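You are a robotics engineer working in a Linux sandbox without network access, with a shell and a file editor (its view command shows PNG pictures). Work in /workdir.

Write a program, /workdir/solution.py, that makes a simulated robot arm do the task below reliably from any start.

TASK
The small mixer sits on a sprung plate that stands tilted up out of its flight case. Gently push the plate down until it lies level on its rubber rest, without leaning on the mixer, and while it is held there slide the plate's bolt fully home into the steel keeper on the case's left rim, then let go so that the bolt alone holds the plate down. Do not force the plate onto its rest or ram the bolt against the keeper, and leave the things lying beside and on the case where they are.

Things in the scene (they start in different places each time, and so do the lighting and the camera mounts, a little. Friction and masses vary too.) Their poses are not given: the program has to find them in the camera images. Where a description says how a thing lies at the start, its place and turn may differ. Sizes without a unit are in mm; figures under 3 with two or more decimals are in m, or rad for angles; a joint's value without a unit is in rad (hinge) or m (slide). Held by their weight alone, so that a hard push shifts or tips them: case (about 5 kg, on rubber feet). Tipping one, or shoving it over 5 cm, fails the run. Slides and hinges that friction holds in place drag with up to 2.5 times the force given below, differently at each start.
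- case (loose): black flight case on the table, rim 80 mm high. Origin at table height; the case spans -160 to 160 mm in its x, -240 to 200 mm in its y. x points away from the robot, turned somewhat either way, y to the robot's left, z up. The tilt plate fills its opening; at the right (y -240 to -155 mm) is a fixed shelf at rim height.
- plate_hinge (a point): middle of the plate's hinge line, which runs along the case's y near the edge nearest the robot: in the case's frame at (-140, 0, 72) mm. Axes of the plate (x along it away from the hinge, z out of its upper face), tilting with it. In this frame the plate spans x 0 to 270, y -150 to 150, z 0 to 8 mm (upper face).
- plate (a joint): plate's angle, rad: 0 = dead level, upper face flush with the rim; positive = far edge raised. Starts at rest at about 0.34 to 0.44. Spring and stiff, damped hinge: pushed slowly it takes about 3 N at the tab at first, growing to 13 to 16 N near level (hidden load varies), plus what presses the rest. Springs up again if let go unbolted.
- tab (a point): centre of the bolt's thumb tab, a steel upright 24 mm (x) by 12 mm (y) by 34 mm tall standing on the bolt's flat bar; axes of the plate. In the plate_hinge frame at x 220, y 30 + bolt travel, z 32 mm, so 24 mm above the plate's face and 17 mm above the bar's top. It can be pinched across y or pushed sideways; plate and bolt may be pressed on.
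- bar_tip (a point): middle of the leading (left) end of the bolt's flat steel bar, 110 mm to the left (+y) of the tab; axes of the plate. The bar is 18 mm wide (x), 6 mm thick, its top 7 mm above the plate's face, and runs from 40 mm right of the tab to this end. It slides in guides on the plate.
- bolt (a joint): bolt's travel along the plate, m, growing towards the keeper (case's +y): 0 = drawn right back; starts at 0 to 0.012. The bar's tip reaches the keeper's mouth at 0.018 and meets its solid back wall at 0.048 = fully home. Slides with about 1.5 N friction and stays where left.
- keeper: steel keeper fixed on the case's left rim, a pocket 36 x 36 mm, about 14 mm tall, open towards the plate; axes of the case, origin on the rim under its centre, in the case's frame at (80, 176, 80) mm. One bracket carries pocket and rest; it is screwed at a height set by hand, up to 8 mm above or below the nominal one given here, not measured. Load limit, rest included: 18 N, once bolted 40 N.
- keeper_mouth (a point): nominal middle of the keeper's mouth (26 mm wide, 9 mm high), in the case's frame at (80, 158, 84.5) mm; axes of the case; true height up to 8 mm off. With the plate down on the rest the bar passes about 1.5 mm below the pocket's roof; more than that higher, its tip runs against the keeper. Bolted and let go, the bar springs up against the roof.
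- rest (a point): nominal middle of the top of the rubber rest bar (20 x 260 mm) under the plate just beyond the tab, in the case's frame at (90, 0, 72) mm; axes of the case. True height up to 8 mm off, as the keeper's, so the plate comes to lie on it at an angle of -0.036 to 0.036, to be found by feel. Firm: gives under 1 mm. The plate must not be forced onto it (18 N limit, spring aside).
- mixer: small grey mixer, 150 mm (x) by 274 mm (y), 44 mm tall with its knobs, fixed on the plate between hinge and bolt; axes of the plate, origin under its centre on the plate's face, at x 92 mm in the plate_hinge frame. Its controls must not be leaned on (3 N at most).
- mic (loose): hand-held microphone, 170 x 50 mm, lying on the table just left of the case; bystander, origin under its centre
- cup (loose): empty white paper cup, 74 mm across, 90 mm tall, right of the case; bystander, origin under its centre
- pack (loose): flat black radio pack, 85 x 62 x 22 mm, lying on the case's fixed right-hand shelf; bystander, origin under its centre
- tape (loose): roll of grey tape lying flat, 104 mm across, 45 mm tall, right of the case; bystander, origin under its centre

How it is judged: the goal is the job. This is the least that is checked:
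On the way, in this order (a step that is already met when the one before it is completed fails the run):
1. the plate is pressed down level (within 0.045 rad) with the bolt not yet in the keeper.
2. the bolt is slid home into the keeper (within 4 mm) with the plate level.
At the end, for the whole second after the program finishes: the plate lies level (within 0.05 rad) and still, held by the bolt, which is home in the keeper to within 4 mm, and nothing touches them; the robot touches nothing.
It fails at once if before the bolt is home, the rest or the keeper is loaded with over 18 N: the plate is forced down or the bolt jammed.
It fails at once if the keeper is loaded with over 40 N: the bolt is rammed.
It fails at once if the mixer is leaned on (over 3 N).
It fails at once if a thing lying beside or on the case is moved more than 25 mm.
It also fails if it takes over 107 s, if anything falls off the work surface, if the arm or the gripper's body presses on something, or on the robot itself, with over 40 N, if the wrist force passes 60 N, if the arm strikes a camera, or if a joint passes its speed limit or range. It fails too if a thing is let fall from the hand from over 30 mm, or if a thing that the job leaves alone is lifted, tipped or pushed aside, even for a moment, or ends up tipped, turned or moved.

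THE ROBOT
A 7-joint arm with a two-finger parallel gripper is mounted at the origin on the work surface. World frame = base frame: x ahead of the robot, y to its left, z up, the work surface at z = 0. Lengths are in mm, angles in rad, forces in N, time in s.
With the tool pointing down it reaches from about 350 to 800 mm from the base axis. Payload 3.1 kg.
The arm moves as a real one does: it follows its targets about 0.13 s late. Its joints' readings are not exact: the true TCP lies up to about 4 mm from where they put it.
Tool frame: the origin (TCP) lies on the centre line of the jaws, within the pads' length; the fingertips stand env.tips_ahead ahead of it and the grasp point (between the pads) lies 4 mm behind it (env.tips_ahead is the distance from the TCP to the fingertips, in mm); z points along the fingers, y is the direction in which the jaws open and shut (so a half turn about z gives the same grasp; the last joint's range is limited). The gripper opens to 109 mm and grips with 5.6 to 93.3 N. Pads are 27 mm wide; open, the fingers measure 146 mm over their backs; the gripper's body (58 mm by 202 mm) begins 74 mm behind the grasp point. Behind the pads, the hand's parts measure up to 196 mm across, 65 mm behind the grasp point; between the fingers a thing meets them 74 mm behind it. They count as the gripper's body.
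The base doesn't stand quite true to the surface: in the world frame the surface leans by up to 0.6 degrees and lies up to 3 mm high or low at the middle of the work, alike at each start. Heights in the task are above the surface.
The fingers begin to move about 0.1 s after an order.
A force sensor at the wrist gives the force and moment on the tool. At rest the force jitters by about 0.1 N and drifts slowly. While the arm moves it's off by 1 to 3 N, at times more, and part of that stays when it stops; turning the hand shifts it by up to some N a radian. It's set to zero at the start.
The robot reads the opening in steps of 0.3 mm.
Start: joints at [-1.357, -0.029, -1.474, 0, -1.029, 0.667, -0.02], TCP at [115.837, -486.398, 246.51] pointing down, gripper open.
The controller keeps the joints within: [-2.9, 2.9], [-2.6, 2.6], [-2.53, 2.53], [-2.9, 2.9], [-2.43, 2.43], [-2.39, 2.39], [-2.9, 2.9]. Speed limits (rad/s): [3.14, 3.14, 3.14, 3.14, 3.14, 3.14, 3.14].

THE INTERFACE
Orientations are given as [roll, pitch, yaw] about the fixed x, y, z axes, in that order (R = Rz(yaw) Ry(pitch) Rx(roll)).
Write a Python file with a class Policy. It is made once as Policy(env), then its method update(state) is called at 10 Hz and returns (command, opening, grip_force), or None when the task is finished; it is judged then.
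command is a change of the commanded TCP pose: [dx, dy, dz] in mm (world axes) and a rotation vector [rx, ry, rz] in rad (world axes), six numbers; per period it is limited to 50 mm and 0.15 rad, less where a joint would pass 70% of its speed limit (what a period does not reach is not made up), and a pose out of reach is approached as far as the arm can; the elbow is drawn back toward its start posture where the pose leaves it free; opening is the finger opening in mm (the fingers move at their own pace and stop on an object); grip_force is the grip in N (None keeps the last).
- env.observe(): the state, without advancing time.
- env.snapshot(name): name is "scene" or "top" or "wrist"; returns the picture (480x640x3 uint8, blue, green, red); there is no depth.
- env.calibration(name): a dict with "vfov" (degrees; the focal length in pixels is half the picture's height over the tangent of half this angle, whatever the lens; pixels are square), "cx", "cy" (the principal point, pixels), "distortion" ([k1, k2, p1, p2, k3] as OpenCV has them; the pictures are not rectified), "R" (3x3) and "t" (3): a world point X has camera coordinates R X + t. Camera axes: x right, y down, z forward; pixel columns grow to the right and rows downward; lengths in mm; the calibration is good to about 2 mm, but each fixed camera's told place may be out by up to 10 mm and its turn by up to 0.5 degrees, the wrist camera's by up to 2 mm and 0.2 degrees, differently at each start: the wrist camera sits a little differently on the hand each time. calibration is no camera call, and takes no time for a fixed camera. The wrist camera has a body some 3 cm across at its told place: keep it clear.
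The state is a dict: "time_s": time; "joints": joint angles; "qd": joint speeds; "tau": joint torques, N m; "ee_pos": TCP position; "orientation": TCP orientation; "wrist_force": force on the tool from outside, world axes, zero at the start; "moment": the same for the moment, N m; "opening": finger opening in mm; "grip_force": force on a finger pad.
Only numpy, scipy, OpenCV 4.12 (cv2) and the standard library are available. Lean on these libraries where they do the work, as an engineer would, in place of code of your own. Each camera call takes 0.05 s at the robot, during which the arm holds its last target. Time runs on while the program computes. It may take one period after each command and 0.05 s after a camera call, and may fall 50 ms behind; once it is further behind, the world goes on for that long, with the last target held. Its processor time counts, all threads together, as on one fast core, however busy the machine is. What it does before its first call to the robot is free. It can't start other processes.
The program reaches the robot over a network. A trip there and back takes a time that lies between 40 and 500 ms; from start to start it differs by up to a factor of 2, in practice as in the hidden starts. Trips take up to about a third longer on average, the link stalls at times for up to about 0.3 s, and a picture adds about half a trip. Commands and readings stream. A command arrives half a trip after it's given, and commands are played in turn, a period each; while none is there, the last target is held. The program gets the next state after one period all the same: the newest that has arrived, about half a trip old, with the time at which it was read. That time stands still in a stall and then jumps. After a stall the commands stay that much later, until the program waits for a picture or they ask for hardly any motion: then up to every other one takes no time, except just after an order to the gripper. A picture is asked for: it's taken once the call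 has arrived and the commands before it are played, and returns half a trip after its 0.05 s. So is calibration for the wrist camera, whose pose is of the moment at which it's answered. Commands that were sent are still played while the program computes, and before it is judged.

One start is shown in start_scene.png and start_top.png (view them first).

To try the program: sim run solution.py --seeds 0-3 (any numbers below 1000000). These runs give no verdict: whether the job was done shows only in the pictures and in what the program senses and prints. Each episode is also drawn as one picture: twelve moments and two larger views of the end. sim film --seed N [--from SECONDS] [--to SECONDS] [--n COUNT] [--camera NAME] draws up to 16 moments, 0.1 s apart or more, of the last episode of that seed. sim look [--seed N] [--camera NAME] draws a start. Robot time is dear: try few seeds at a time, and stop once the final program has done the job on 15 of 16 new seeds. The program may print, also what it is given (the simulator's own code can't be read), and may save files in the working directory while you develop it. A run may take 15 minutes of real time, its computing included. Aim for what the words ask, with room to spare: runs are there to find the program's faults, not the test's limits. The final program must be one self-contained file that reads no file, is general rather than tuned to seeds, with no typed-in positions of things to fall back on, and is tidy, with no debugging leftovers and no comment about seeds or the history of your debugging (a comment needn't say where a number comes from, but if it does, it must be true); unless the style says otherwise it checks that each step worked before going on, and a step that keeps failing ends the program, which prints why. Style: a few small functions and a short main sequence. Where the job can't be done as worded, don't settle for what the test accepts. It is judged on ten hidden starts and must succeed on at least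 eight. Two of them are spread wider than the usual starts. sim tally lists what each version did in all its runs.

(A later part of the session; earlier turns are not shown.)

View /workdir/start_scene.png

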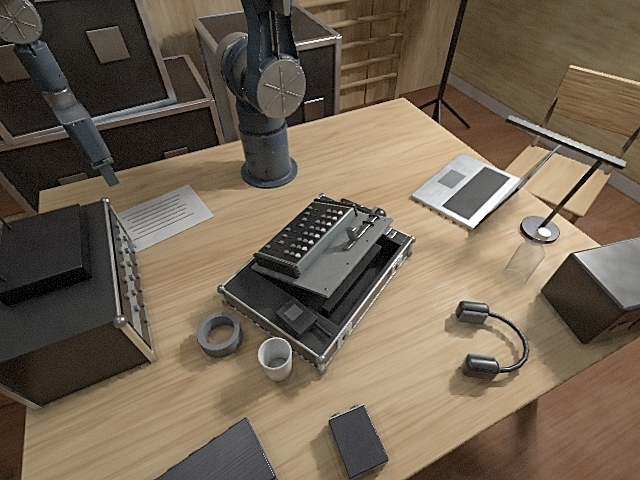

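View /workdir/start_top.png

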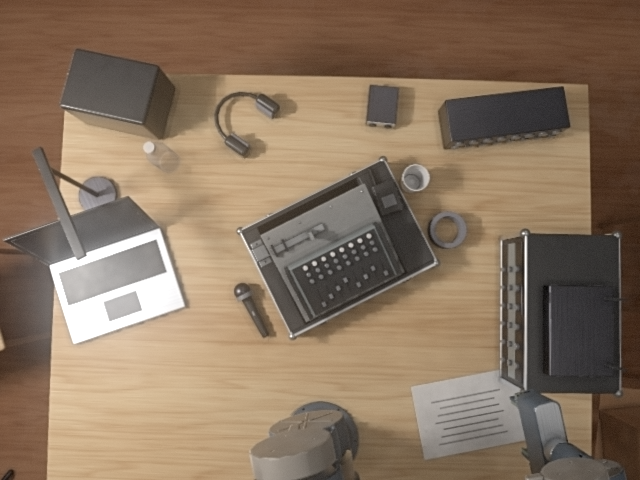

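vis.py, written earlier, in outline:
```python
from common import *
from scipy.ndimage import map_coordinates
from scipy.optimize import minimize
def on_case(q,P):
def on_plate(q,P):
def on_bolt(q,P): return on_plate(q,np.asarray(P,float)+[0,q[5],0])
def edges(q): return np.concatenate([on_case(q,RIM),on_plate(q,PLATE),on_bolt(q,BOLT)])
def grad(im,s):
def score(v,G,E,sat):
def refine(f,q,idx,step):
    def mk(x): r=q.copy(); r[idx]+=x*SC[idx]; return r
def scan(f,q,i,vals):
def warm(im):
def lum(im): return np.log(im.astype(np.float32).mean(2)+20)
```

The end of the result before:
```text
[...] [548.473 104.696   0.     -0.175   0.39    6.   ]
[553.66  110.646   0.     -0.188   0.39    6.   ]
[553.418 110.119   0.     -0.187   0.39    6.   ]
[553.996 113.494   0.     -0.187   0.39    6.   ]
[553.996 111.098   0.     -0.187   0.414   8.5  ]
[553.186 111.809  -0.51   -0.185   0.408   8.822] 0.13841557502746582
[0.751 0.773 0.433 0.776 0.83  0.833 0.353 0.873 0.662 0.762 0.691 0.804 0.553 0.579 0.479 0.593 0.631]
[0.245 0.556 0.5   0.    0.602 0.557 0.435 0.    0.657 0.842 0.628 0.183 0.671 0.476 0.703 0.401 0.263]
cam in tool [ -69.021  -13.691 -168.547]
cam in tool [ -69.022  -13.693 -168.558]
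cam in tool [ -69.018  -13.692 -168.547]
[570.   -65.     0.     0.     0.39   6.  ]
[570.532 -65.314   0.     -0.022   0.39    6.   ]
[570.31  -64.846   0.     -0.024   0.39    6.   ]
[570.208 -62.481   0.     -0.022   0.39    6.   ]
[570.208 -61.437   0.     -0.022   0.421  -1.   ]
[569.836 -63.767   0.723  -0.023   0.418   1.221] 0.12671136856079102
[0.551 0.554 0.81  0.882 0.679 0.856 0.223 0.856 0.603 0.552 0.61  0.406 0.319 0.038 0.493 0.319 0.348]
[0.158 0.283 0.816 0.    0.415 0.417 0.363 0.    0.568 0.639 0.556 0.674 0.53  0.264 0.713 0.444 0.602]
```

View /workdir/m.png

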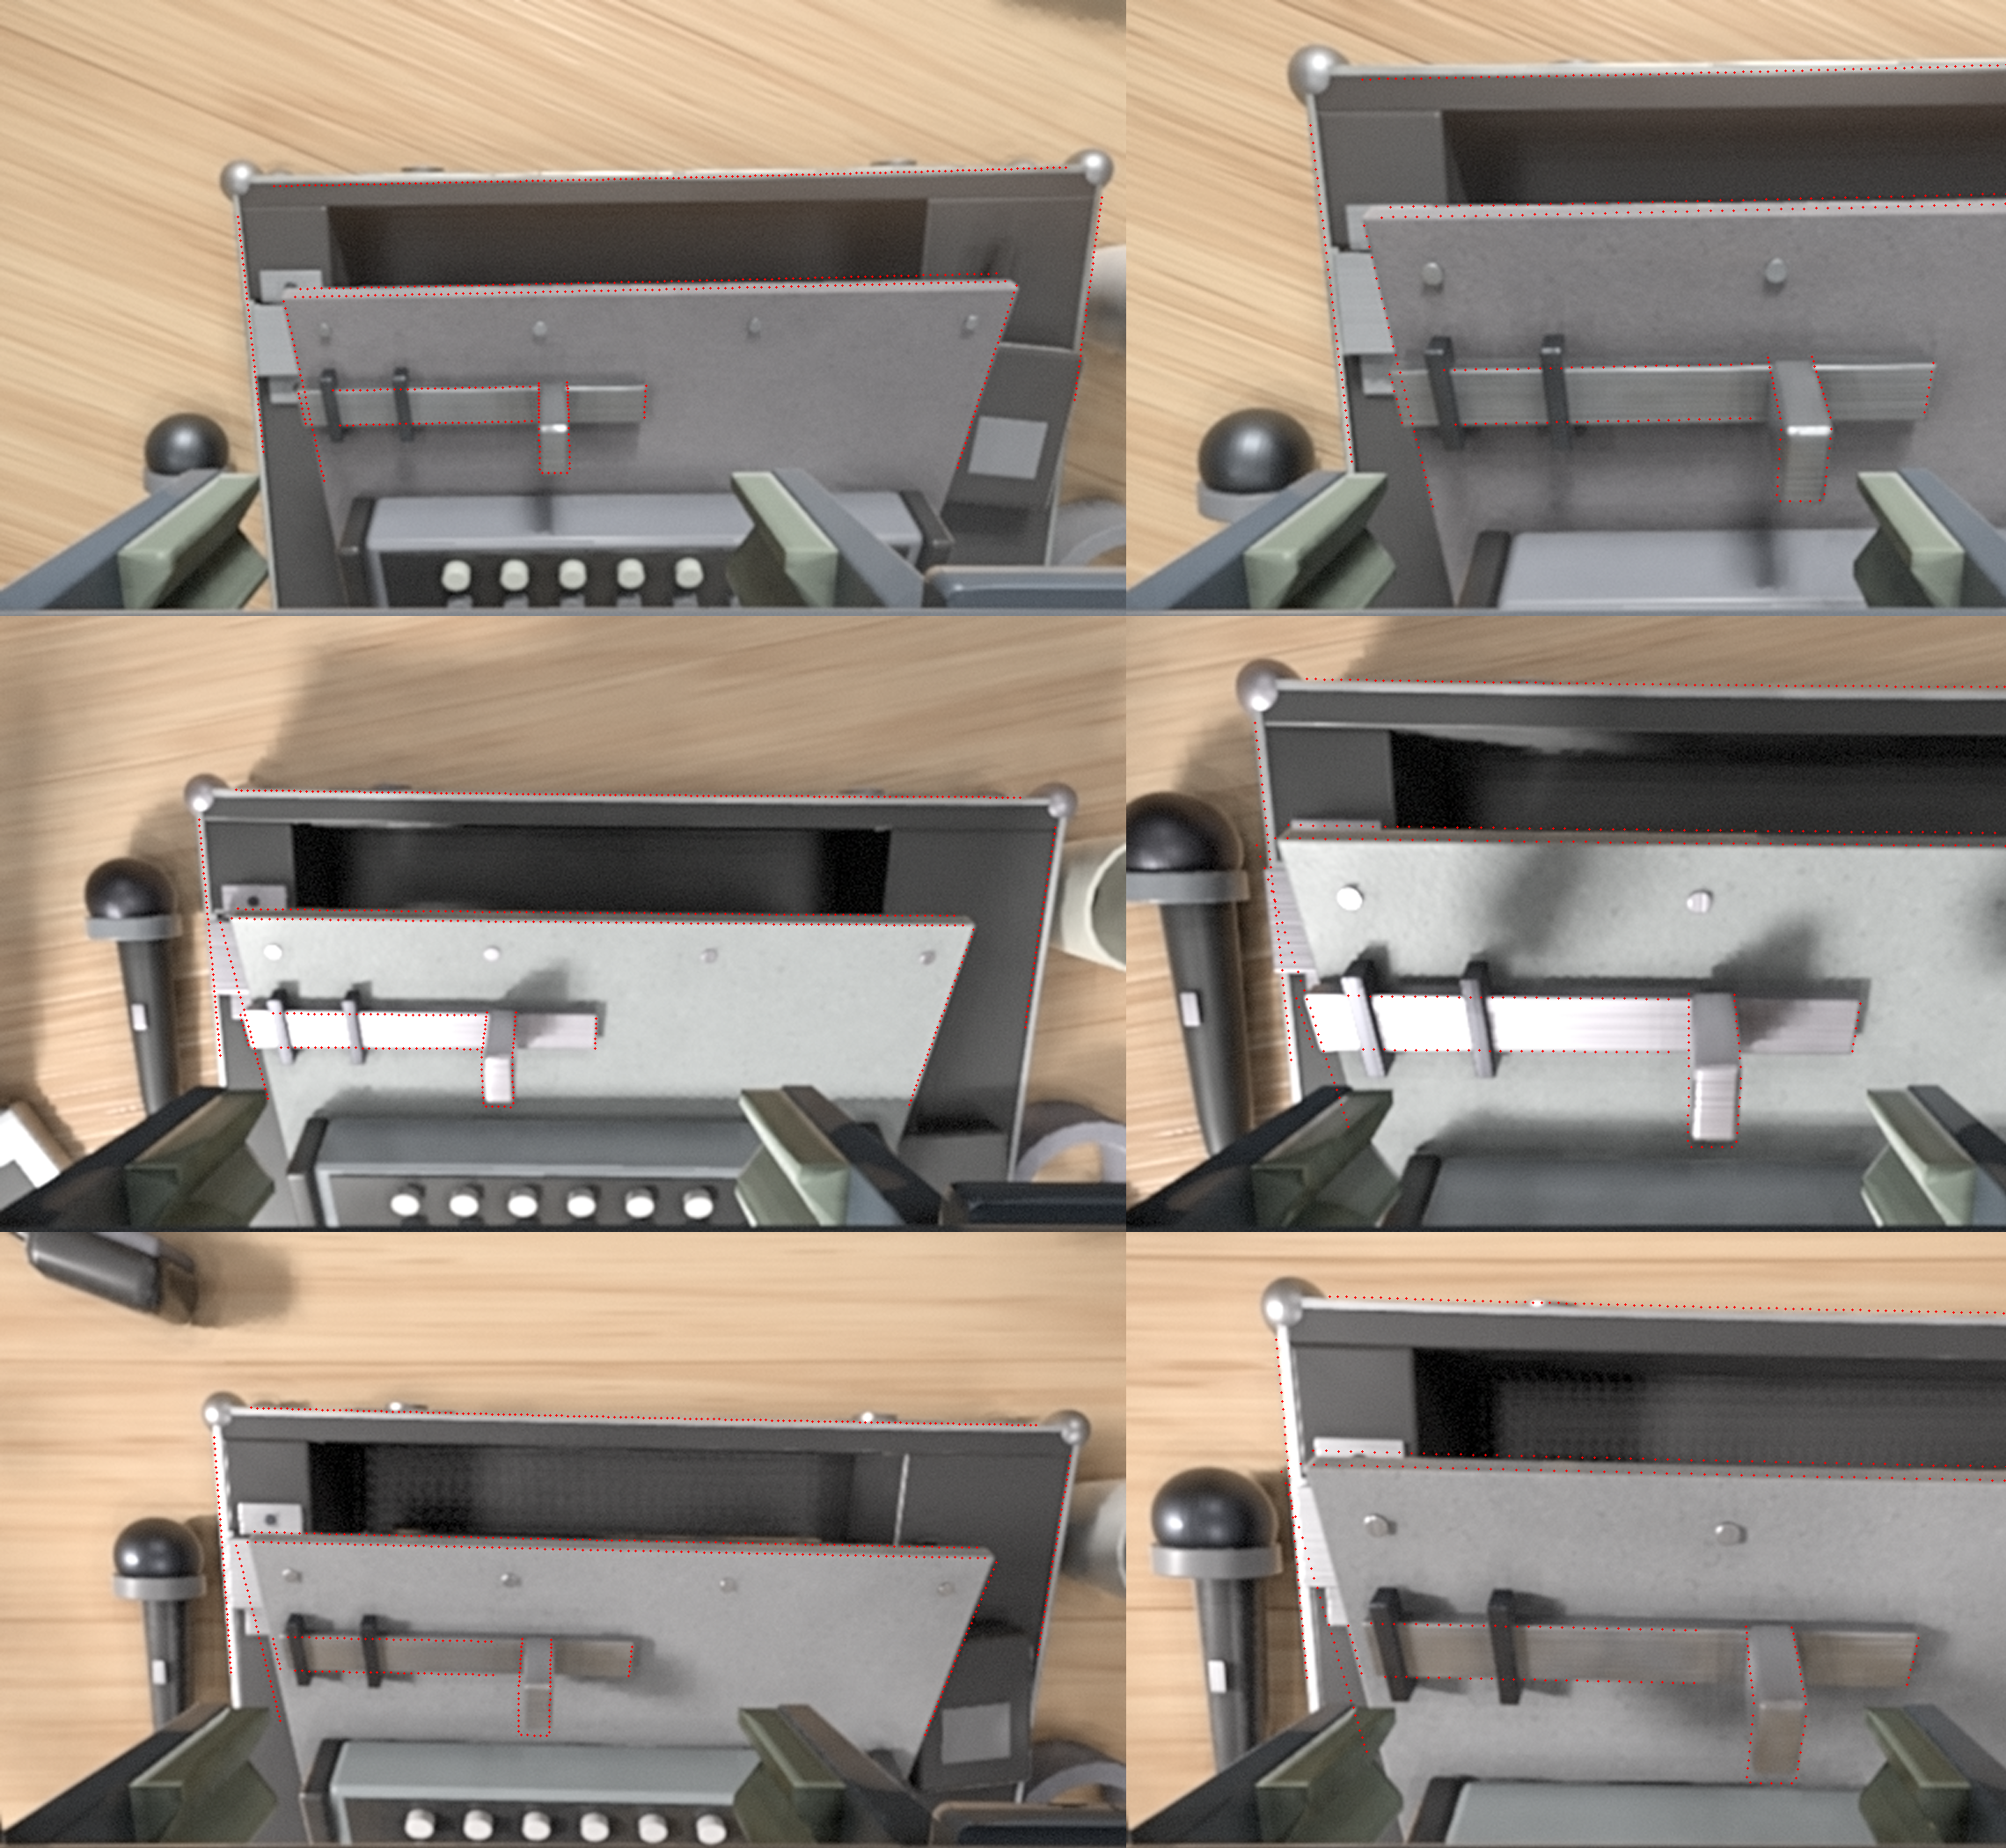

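```bash
cd /workdir; cat > v2.py <<'E'
from vis import *
import pickle,glob
np.set_printoptions(precision=3,suppress=True,linewidth=200)
rows=[]
for f,q in zip(sorted(glob.glob('d/p1*')),([533,-3,0,.393,.36,7],[553.2,111.8,0,-.185,.408,8.8],[569.8,-63.8,0,-.023,.418,1.2])):
    q=np.array(q); V=[View(*d[:2]) for d in pickle.load(open(f,'rb'))][2:]
    for s in (2,1):
        G=[grad(lum(v.image),s) for v in V]; GW=[grad(warm(v.image),s+.5) for v in V]
        use=[4,5,7,8,9]+list(range(10,17))
        F=lambda q:sum(score(v,g,edges(q)[use],.05).sum()+score(v,gw,edges(q)[:4],.05).sum() for v,g,gw in zip(V,G,GW))
        for i in range(3): q=refine(F,q,range(6),2)
    print(q,F(q))
    r=[]
    for v in V[:3:2]:
        X,Y=np.meshgrid(np.arange(285,160,-1/3),np.arange(170,-165,-1/3),indexing='ij')
        a=cv2.remap(v.image,v.project(on_plate(q,np.dstack([X,Y,X*0+8]))).astype(np.float32),None,cv2.INTER_CUBIC)
        a[15::30,::30]=(0,0,255);a[::4,60]=(0,0,255);a[::4,960]=(0,0,255);a[45,::4]=(0,0,255)
        r.append(a)
    rows.append(np.hstack(r))
    for v,g in zip(V,G):
        def pk(fn,vals,G=g):
            s=np.array([score(v,G,fn(y),.1)[0] for y in vals]); return [(float(vals[i]),round(float(s[i]),2)) for i in range(1,len(s)-1) if s[i]>s[i-1] and s[i]>=s[i+1] and s[i]>.2]
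        print(' left',pk(lambda y:on_plate(q,[((240,y,8),(268,y,8))]),np.arange(135,160,.25)),'right',pk(lambda y:on_plate(q,[((190,y,8),(268,y,8))]),np.arange(-160,-140,.25)))
        print(' guides',pk(lambda y:on_plate(q,[((212,y,19),(228,y,19))]),np.arange(90,145,.25)))
        print(' far rim',pk(lambda y:on_case(q,[((y,-100,80),(y,100,80))]),np.arange(130,170,.25)),'left rim',pk(lambda y:on_case(q,[((120,y,80),(140,y,80))]),np.arange(140,210,.25)))
cv2.imwrite('m.png',np.vstack(rows))
E
python3 v2.py
```

View /workdir/m.png

```text
[532.041  -4.058  -0.888   0.406   0.376   8.08 ] 17.163822
 left [(147.75, 0.39)] right [(-151.25, 0.49)]
 guides [(99.75, 0.53), (106.0, 0.48), (130.5, 0.5), (136.5, 0.5)]
 far rim [(145.75, 0.49), (157.25, 0.57), (162.0, 0.31)] left rim [(148.5, 0.26), (153.25, 0.55), (194.75, 0.22), (198.0, 0.67)]
 left [(147.0, 0.41)] right []
 guides [(99.0, 0.51), (105.25, 0.47), (129.5, 0.47), (135.75, 0.46)]
 far rim [(145.5, 0.42), (156.75, 0.51), (161.5, 0.23)] left rim [(148.25, 0.27), (152.25, 0.54), (194.75, 0.25), (197.0, 0.66), (201.0, 0.22)]
 left [(147.0, 0.42), (157.0, 0.33), (158.5, 0.37)] right []
 guides [(99.25, 0.59), (100.75, 0.27), (105.5, 0.55), (129.75, 0.62), (131.5, 0.36), (136.0, 0.55)]
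 far rim [(149.5, 0.29), (150.5, 0.31), (156.75, 0.54), (161.0, 0.27)] left rim [(156.25, 0.26), (163.25, 0.2), (180.5, 0.41), (194.5, 0.28), (197.0, 0.68), (200.75, 0.28)]
[551.721 113.436  -1.615  -0.184   0.394   6.828] 22.236612
 left [(145.75, 0.29)] right [(-154.0, 0.72)]
 guides [(97.25, 0.6), (100.0, 0.49), (102.75, 0.34), (128.0, 0.54), (130.5, 0.5)]
 far rim [(140.0, 0.27), (143.75, 0.4), (146.0, 0.56), (146.75, 0.58), (158.25, 0.7), (161.75, 0.49)] left rim [(140.5, 0.21), (151.5, 0.77), (196.5, 0.69), (200.5, 0.51)]
 left [(145.0, 0.37), (154.0, 0.39), (155.75, 0.42), (159.5, 0.32)] right []
 guides [(96.75, 0.7), (98.5, 0.68), (102.75, 0.37), (127.25, 0.73), (129.0, 0.74)]
 far rim [(135.0, 0.39), (138.0, 0.34), (140.25, 0.24), (145.75, 0.56), (157.75, 0.69), (161.0, 0.33)] left rim [(144.5, 0.22), (146.0, 0.23), (147.25, 0.21), (151.25, 0.75), (196.0, 0.69), (199.5, 0.51)]
 left [(145.5, 0.67)] right []
 guides [(97.0, 0.72), (98.75, 0.6), (102.75, 0.67), (127.25, 0.76), (129.0, 0.7), (133.75, 0.5)]
 far rim [(150.25, 0.59), (158.0, 0.69)] left rim [(167.5, 0.24), (192.5, 0.63), (196.0, 0.67), (199.5, 0.23)]
[569.772 -63.929   4.188  -0.025   0.408   1.992] 17.148975
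 left [(145.0, 0.35), (157.75, 0.51), (158.75, 0.54)] right [(-148.25, 0.7)]
 guides [(94.25, 0.41), (97.25, 0.49), (103.25, 0.62), (127.25, 0.51), (133.25, 0.6), (141.25, 0.55)]
 far rim [(143.0, 0.23), (145.25, 0.49), (156.5, 0.66), (159.75, 0.21)] left rim [(142.75, 0.24), (143.5, 0.23), (145.5, 0.3), (146.0, 0.3), (151.25, 0.74), (194.25, 0.58), (199.75, 0.38)]
 left [(144.5, 0.4), (150.0, 0.31), (151.0, 0.33), (152.5, 0.36), (154.0, 0.31), (156.5, 0.4), (159.25, 0.3)] right []
 guides [(94.0, 0.35), (97.25, 0.47), (103.0, 0.6), (124.0, 0.4), (126.75, 0.5), (128.5, 0.32), (132.75, 0.59), (135.0, 0.35), (139.5, 0.5)]
 far rim [(133.25, 0.34), (136.5, 0.3), (143.75, 0.56), (155.25, 0.65)] left rim [(141.25, 0.25), (142.25, 0.25), (143.5, 0.27), (146.5, 0.27), (151.0, 0.72), (192.5, 0.47), (194.5, 0.58), (198.5, 0.37)]
 left [(145.25, 0.53), (146.75, 0.41), (148.5, 0.41)] right []
 guides [(94.25, 0.52), (97.25, 0.35), (98.75, 0.35), (103.25, 0.59), (124.25, 0.48), (127.0, 0.53), (128.5, 0.53), (133.0, 0.56), (136.0, 0.23), (140.0, 0.46)]
 far rim [(144.75, 0.64), (153.5, 0.68), (156.5, 0.22)] left rim [(191.0, 0.44), (192.25, 0.39), (194.25, 0.64), (198.0, 0.28)]
```

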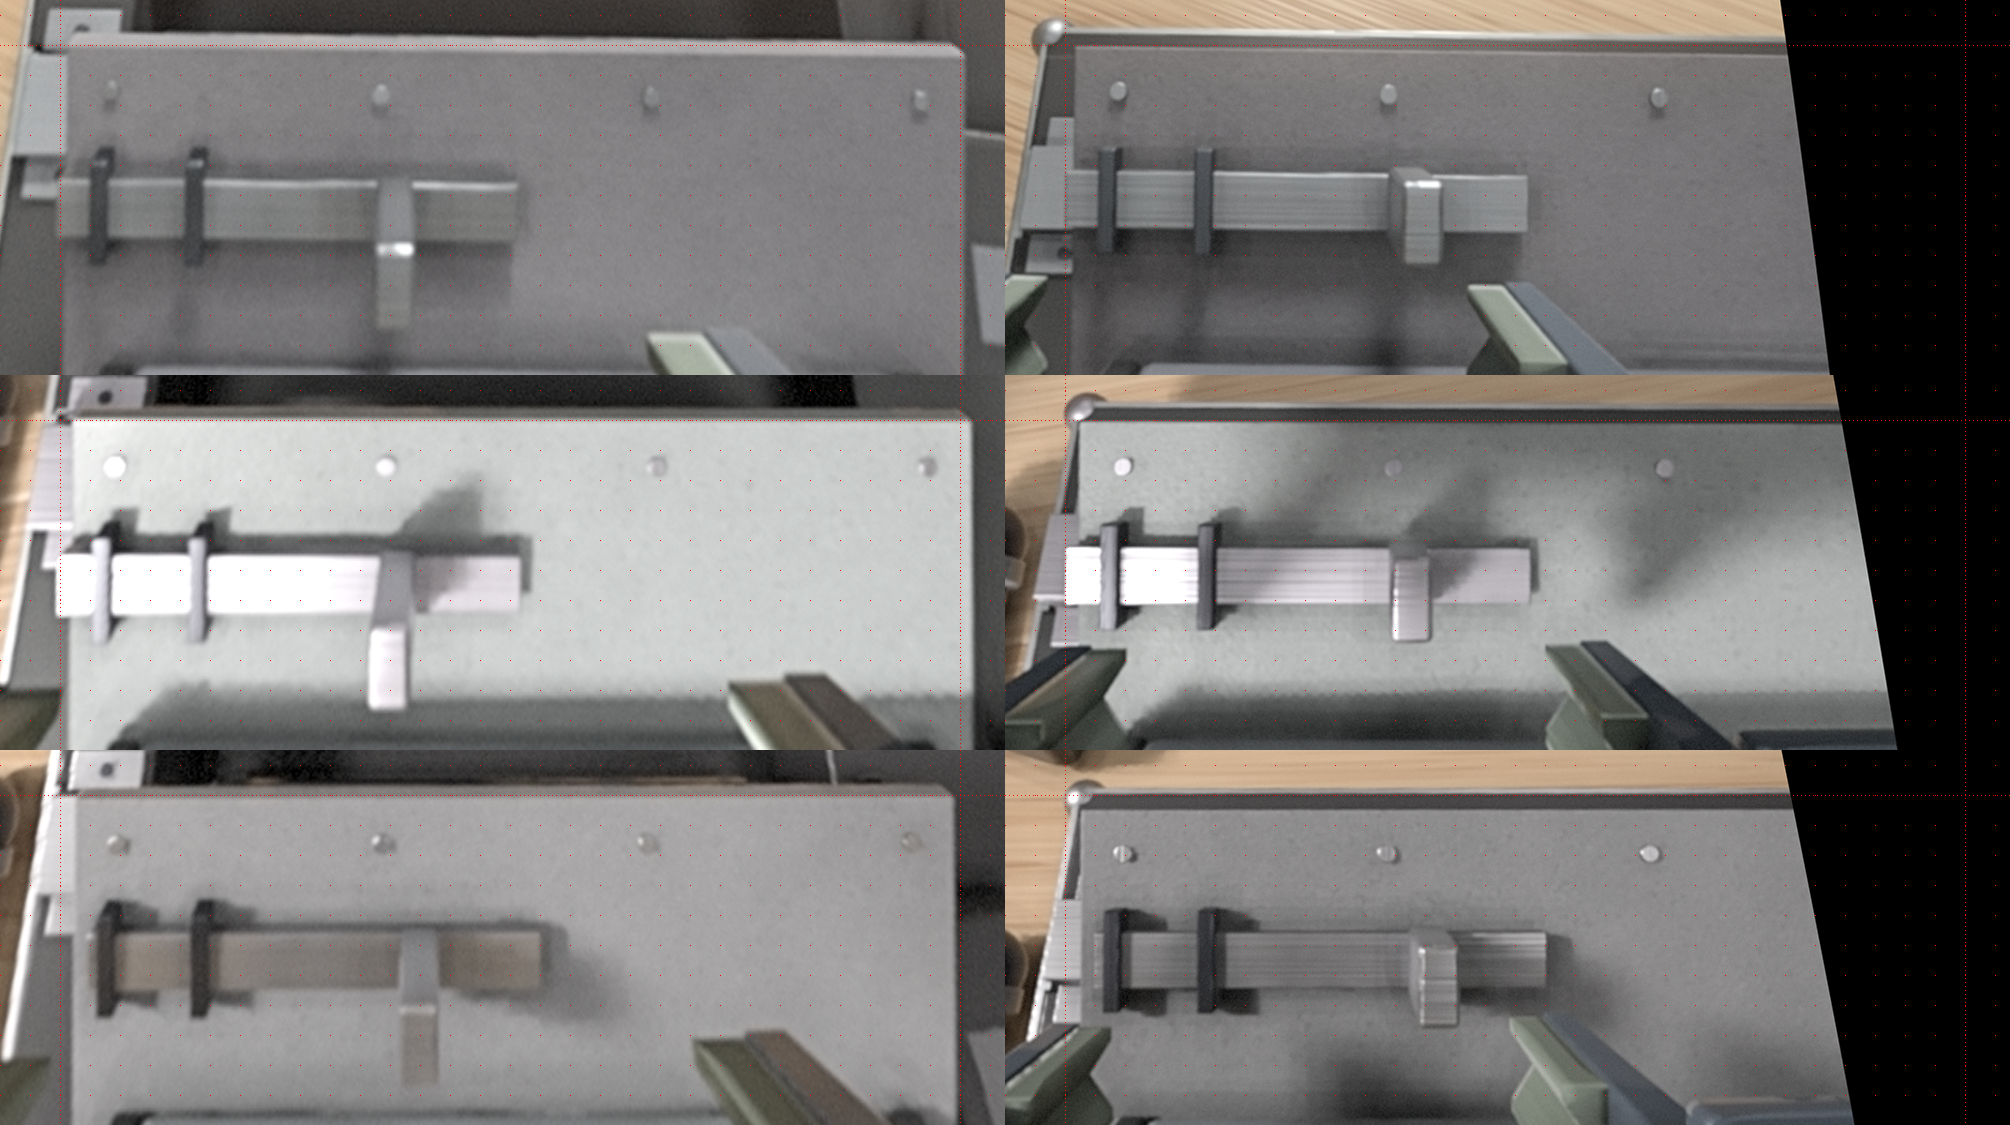

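```bash
cd /workdir; cat > head.py <<'E'
"""Press the sprung plate onto its rest and bolt it.

The closed fingertips stand on the tail of the bolt's bar, just right of the tab. From there they
take the plate down along its arc, feel for the rest, and carry the bolt into the keeper.
Units: mm, rad, N, s.
"""
from collections import namedtuple

import cv2
import numpy as np
from scipy.optimize import differential_evolution
from scipy.spatial.transform import Rotation

DT = 0.1
HINGE = np.array([-140.0, 0.0, 72.0])
RIM_HEIGHT = 80.0

# Pose of the case, angle of the plate and travel of the bolt.
Model = namedtuple("Model", "x y z roll yaw angle bolt")

# Straight edges that show from above, as pairs of end points.
# Inner edge of the bright trim on the rim, in the case's frame, anticlockwise.
RIM_EDGES = [((60, -238, 80), (145, -238, 80)), ((158, -220, 80), (158, -20, 80)),
             ((158, -20, 80), (158, 180, 80)), ((145, 198, 80), (105, 198, 80))]
# Outline of the plate, long sides of the bar and the bar's two guides, in the plate's frame.
PLATE_EDGES = ([((270, y, z), (270, y + 140, z)) for y in (-145, 5) for z in (0, 8)]
               + [((185, y, 8), (268, y, 8)) for y in (-150, 150)]
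               + [((x, 55, 15), (x, 98, 15)) for x in (211, 229)]
               + [((206, y, 19), (234, y, 19)) for y in (101, 107, 131, 137)])
# Tail end of the bar and outline of the tab, in the plate's frame with the bolt drawn back.
BOLT_EDGES = ([((212, -10, 15), (228, -10, 15)), ((208, 25, 49), (208, 35, 49))]
              + [((210, y, 49), (230, y, 49)) for y in (24, 36)]
              + [((232, y, 17), (232, y, 47)) for y in (24, 36)])


class Failure(Exception):
    """A step did not work."""


def require(condition, reason):
    if not condition:
        raise Failure(reason)


# ---------------------------------------------------------------- geometry
# A model's fields may be arrays of candidates; the results are candidates x points x 3.

def on_case(m, points):
    turn = Rotation.from_euler("xz", np.column_stack([m.roll, m.yaw])).inv().as_matrix()
    return points @ turn + np.column_stack([m.x, m.y, m.z])[:, None]


def on_plate(m, points):
    return on_case(m, points @ Rotation.from_euler("y", np.reshape(m.angle, (-1, 1))).as_matrix() + HINGE)


def on_bolt(m, points):
    return on_plate(m, points + np.reshape(m.bolt, (-1, 1, 1)) * [0, 1, 0])


def along(edges):
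    """Points spread along each edge."""
    ends = np.array(edges, float)
    return np.linspace(ends[:, 0], ends[:, 1], EDGE_SAMPLES, axis=1).reshape(-1, 3)

EDGE_SAMPLES = 12
HAND_ROW = 335

# ---------------------------------------------------------------- vision

class View:
    """A picture with its calibration."""

    def __init__(self, image, calibration):
        self.image, self.cal = image.astype(np.float32), calibration

    def project(self, points):
        local = points @ np.transpose(self.cal["R"]) + self.cal["t"]
        u, v = local[..., 0] / local[..., 2], local[..., 1] / local[..., 2]
        focal = len(self.image) / 2 / np.tan(np.radians(self.cal["vfov"]) / 2)
        scale = focal * (1 + self.cal["distortion"][0] * (u * u + v * v))
        return np.stack([u * scale + self.cal["cx"], v * scale + self.cal["cy"]], -1).astype(np.float32)

    def brightness(self):
        return np.log(self.image.mean(2) + 20)

    def warmth(self):
        """High on the wooden table, near zero on black, grey and steel."""
        blue, red = self.image[..., 0], self.image[..., 2]
        return (red - blue) / (red + blue + 20)

    def edge_meter(self, channel, blur):
        """A function that gives the signed contrast (-1 to 1) across edges sampled in the world."""
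        smooth = cv2.GaussianBlur(channel, (0, 0), blur)
        slope = np.dstack([cv2.Sobel(smooth, -1, 1, 0), cv2.Sobel(smooth, -1, 0, 1)]) * (blur / 8)
        slope[HAND_ROW:] = 0

        def contrast(points):
            pixels = self.project(points)
            shape = (len(pixels), -1, EDGE_SAMPLES, 2)
            found = cv2.remap(slope, pixels, None, cv2.INTER_LINEAR).reshape(shape)
            run = np.diff(pixels.reshape(shape)[:, :, [0, -1]], axis=2)
            step = (found[..., 1] * run[..., 0] - found[..., 0] * run[..., 1]) / np.linalg.norm(run, axis=-1)
            return step / (np.abs(step) + 0.04)
        return contrast


def find_case(view):
    """Rough pose of the case: a grey rectangle on wood, in a plan made from the top picture."""
    cell, half = 5.0, 62
    x, y = np.mgrid[50:1100:cell, -600:600:cell]
    plan = cv2.remap(view.warmth(), view.project(np.dstack([x, y, 0 * x + RIM_HEIGHT])), None, cv2.INTER_LINEAR)
    grey = np.float32(plan < 0.55 * np.median(plan))
    u, v = np.mgrid[-half:half + 1, -half:half + 1] * cell
    matches = []
    for yaw in np.radians(np.arange(-60, 61, 2)):
        outside = np.maximum(np.abs(u * np.cos(yaw) + v * np.sin(yaw)) - 160,
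                             np.abs(v * np.cos(yaw) - u * np.sin(yaw) + 20) - 220)
        inner, outer = (outside < 0) & (outside > -40), (outside > 0) & (outside < 25)
        template = np.float32(inner / inner.sum() - outer / outer.sum())
        _, score, _, (col, row) = cv2.minMaxLoc(cv2.matchTemplate(grey, template, cv2.TM_CCORR))
        matches.append((score, x[row + half, 0], y[0, col + half], yaw))
    score, case_x, case_y, yaw = max(matches)
    print('top',score)
    require(score > 0.4, "the case is not to be seen in the top picture")
    return Model(case_x, case_y, 0.0, 0.0, yaw, angle=0.39, bolt=6.0)


def best_fit(score, guess, **spans):
    """The best scoring model, with the named fields varied about the guess, and its score."""
    def candidates(offsets):
        offsets = dict(zip(spans, offsets))
        return Model(*np.broadcast_arrays(*[v + offsets.get(k, 0) for k, v in guess._asdict().items()]))

    result = differential_evolution(
        lambda offsets: -score(candidates(offsets)), [(-s, s) for s in spans.values()], strategy="randtobest1bin",
        popsize=15, maxiter=150, recombination=0.9, tol=0.001, polish=False, vectorized=True, updating="deferred", seed=0)
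    return Model(*map(float, candidates(result.x))), -result.fun


def fit_rim(view, guess):
    """Place the case by its outline against the table in a wrist picture."""
    rim = along(RIM_EDGES)
    meter = view.edge_meter(view.warmth(), 4)
    return best_fit(lambda m: meter(on_case(m, rim)).mean((1, 2)), guess, x=35, y=35, yaw=0.1)[0]


def fit_all(views, guess):
    """Fit case, plate and bolt to the edges in several wrist pictures."""
    rim, plate, bolt = along(RIM_EDGES), along(PLATE_EDGES), along(BOLT_EDGES)
    meters = [view.edge_meter(view.brightness(), 1.3) for view in views]

    def frame_score(m):
        rims, plates = on_case(m, rim), on_plate(m, plate)
        return np.mean([0.3 * f(rims).mean((1, 2)) + 0.7 * np.abs(f(plates)).mean((1, 2)) for f in meters], 0)

    def bolt_score(m):
        return np.mean([np.abs(f(on_bolt(m, bolt))).mean((1, 2)) for f in meters], 0)

    m, _ = best_fit(frame_score, guess, x=7, y=7, z=8, roll=0.015, yaw=0.03, angle=0.11)
    m, _ = best_fit(bolt_score, m, bolt=10)
    return best_fit(lambda m: 0.75 * frame_score(m) + 0.25 * bolt_score(m), m,
                    x=2, y=2, z=2, roll=0.004, yaw=0.005, angle=0.015, bolt=2)
E
cat > v3.py <<'E'
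from head import *
import pickle,glob,time
np.set_printoptions(precision=3,suppress=True,linewidth=200)
def draw(v,m,k=2):
    im=cv2.resize(v.image.astype(np.uint8),None,fx=k,fy=k,interpolation=cv2.INTER_CUBIC)
    P=np.concatenate([on_case(m,along(RIM_EDGES)),on_plate(m,along(PLATE_EDGES)),on_bolt(m,along(BOLT_EDGES))],1)[0]
    for p in v.project(P): cv2.circle(im,tuple(np.round((p+.5)*k-.5).astype(int).tolist()),1,(0,0,255),-1)
    return im[:int(350*k)]
if __name__=='__main__':
  rows=[]
  for f in sorted(glob.glob('d/p1*')):
    V=[View(*d[:2]) for d in pickle.load(open(f,'rb'))]
    t=time.process_time(); m0=find_case(V[0]); print(np.array(m0)); m1=fit_rim(V[2],m0); print(np.array(m1),time.process_time()-t)
    for W in (V[2:3],V[2:],V[2:4],V[2:4],V[2:4]):
        t=time.process_time();m,s=fit_all(W,m1._replace(x=m1.x+np.random.randn(),y=m1.y+np.random.randn())); print(np.array(m),s,on_bolt(m,np.array([[229,0,15]]))[0,0],time.process_time()-t)
    rows.append(np.hstack([draw(v,m)[:,200:1280] if v is V[2] else draw(v,m)[:,100:1000] for v in V[2:4]]))
  cv2.imwrite('m.png',np.vstack(rows))
E
python3 v3.py
```

View /workdir/m.png

```text
top 0.8718831539154053
[525.      5.      0.      0.      0.384   0.39    6.   ]
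[535.447  -1.667   0.      0.      0.397   0.39    6.   ] 0.10408013000000005
[530.617  -4.572   0.39    0.003   0.395   0.37    9.193] 0.6489990949630737 [590.105  29.681 169.191] 0.10216451000000004
[530.164  -4.774   0.08    0.004   0.394   0.368   9.353] 0.5637918710708618 [589.894  29.524 168.388] 0.1978835200000002
[530.337  -4.796  -0.057   0.004   0.395   0.368   9.786] 0.5702528357505798 [589.831  29.803 168.462] 0.1563789200000001
[530.464  -4.651  -0.305   0.006   0.395   0.37    9.923] 0.5703245401382446 [589.823  29.821 168.601] 0.15514873000000007
[530.373  -4.785  -0.338   0.005   0.395   0.369   9.81 ] 0.5703204870223999 [589.788  29.759 168.386] 0.1850373299999999
top 0.8336660861968994
[545.    105.      0.      0.     -0.175   0.39    6.   ]
[555.943 113.558   0.      0.     -0.185   0.39    6.   ] 0.09847572999999987
[550.859 110.779   2.019   0.007  -0.188   0.382  11.046] 0.7213076949119568 [618.419 108.022 173.411] 0.09161259
[549.886 110.547   0.48    0.005  -0.184   0.383  10.646] 0.6274309158325195 [617.378 107.948 171.968] 0.20713716000000026
[550.063 110.813   1.91    0.008  -0.187   0.38   11.529] 0.6459718346595764 [617.839 108.331 172.957] 0.15556908999999974
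[550.114 110.914   1.763   0.009  -0.188   0.382  11.468] 0.645994246006012 [617.732 108.214 173.078] 0.15731920000000033
[550.047 110.855   1.746   0.009  -0.187   0.381  11.423] 0.6460070610046387 [617.751 108.195 172.877] 0.1822818599999998
top 0.8634259700775146
[570.   -65.     0.     0.     0.     0.39   6.  ]
[572.314 -64.102   0.      0.     -0.021   0.39    6.   ] 0.10275618000000009
[567.923 -66.491  -0.913  -0.003  -0.021   0.401   1.739] 0.6959388852119446 [632.955 -65.581 174.24 ] 0.09586539000000016
[567.279 -66.011  -1.064   0.002  -0.022   0.401   2.838] 0.5933416485786438 [632.269 -64.949 174.191] 0.20213699000000007
[567.671 -66.267  -0.751   0.002  -0.022   0.404   2.875] 0.6134539246559143 [632.387 -65.114 175.053] 0.17140091999999996
[567.692 -66.37   -0.901   0.001  -0.022   0.405   2.811] 0.613457977771759 [632.301 -65.183 175.116] 0.15838229999999998
[567.821 -66.467  -1.032   0.001  -0.022   0.406   2.798] 0.6135851144790649 [632.367 -65.186 175.107] 0.1600218
```

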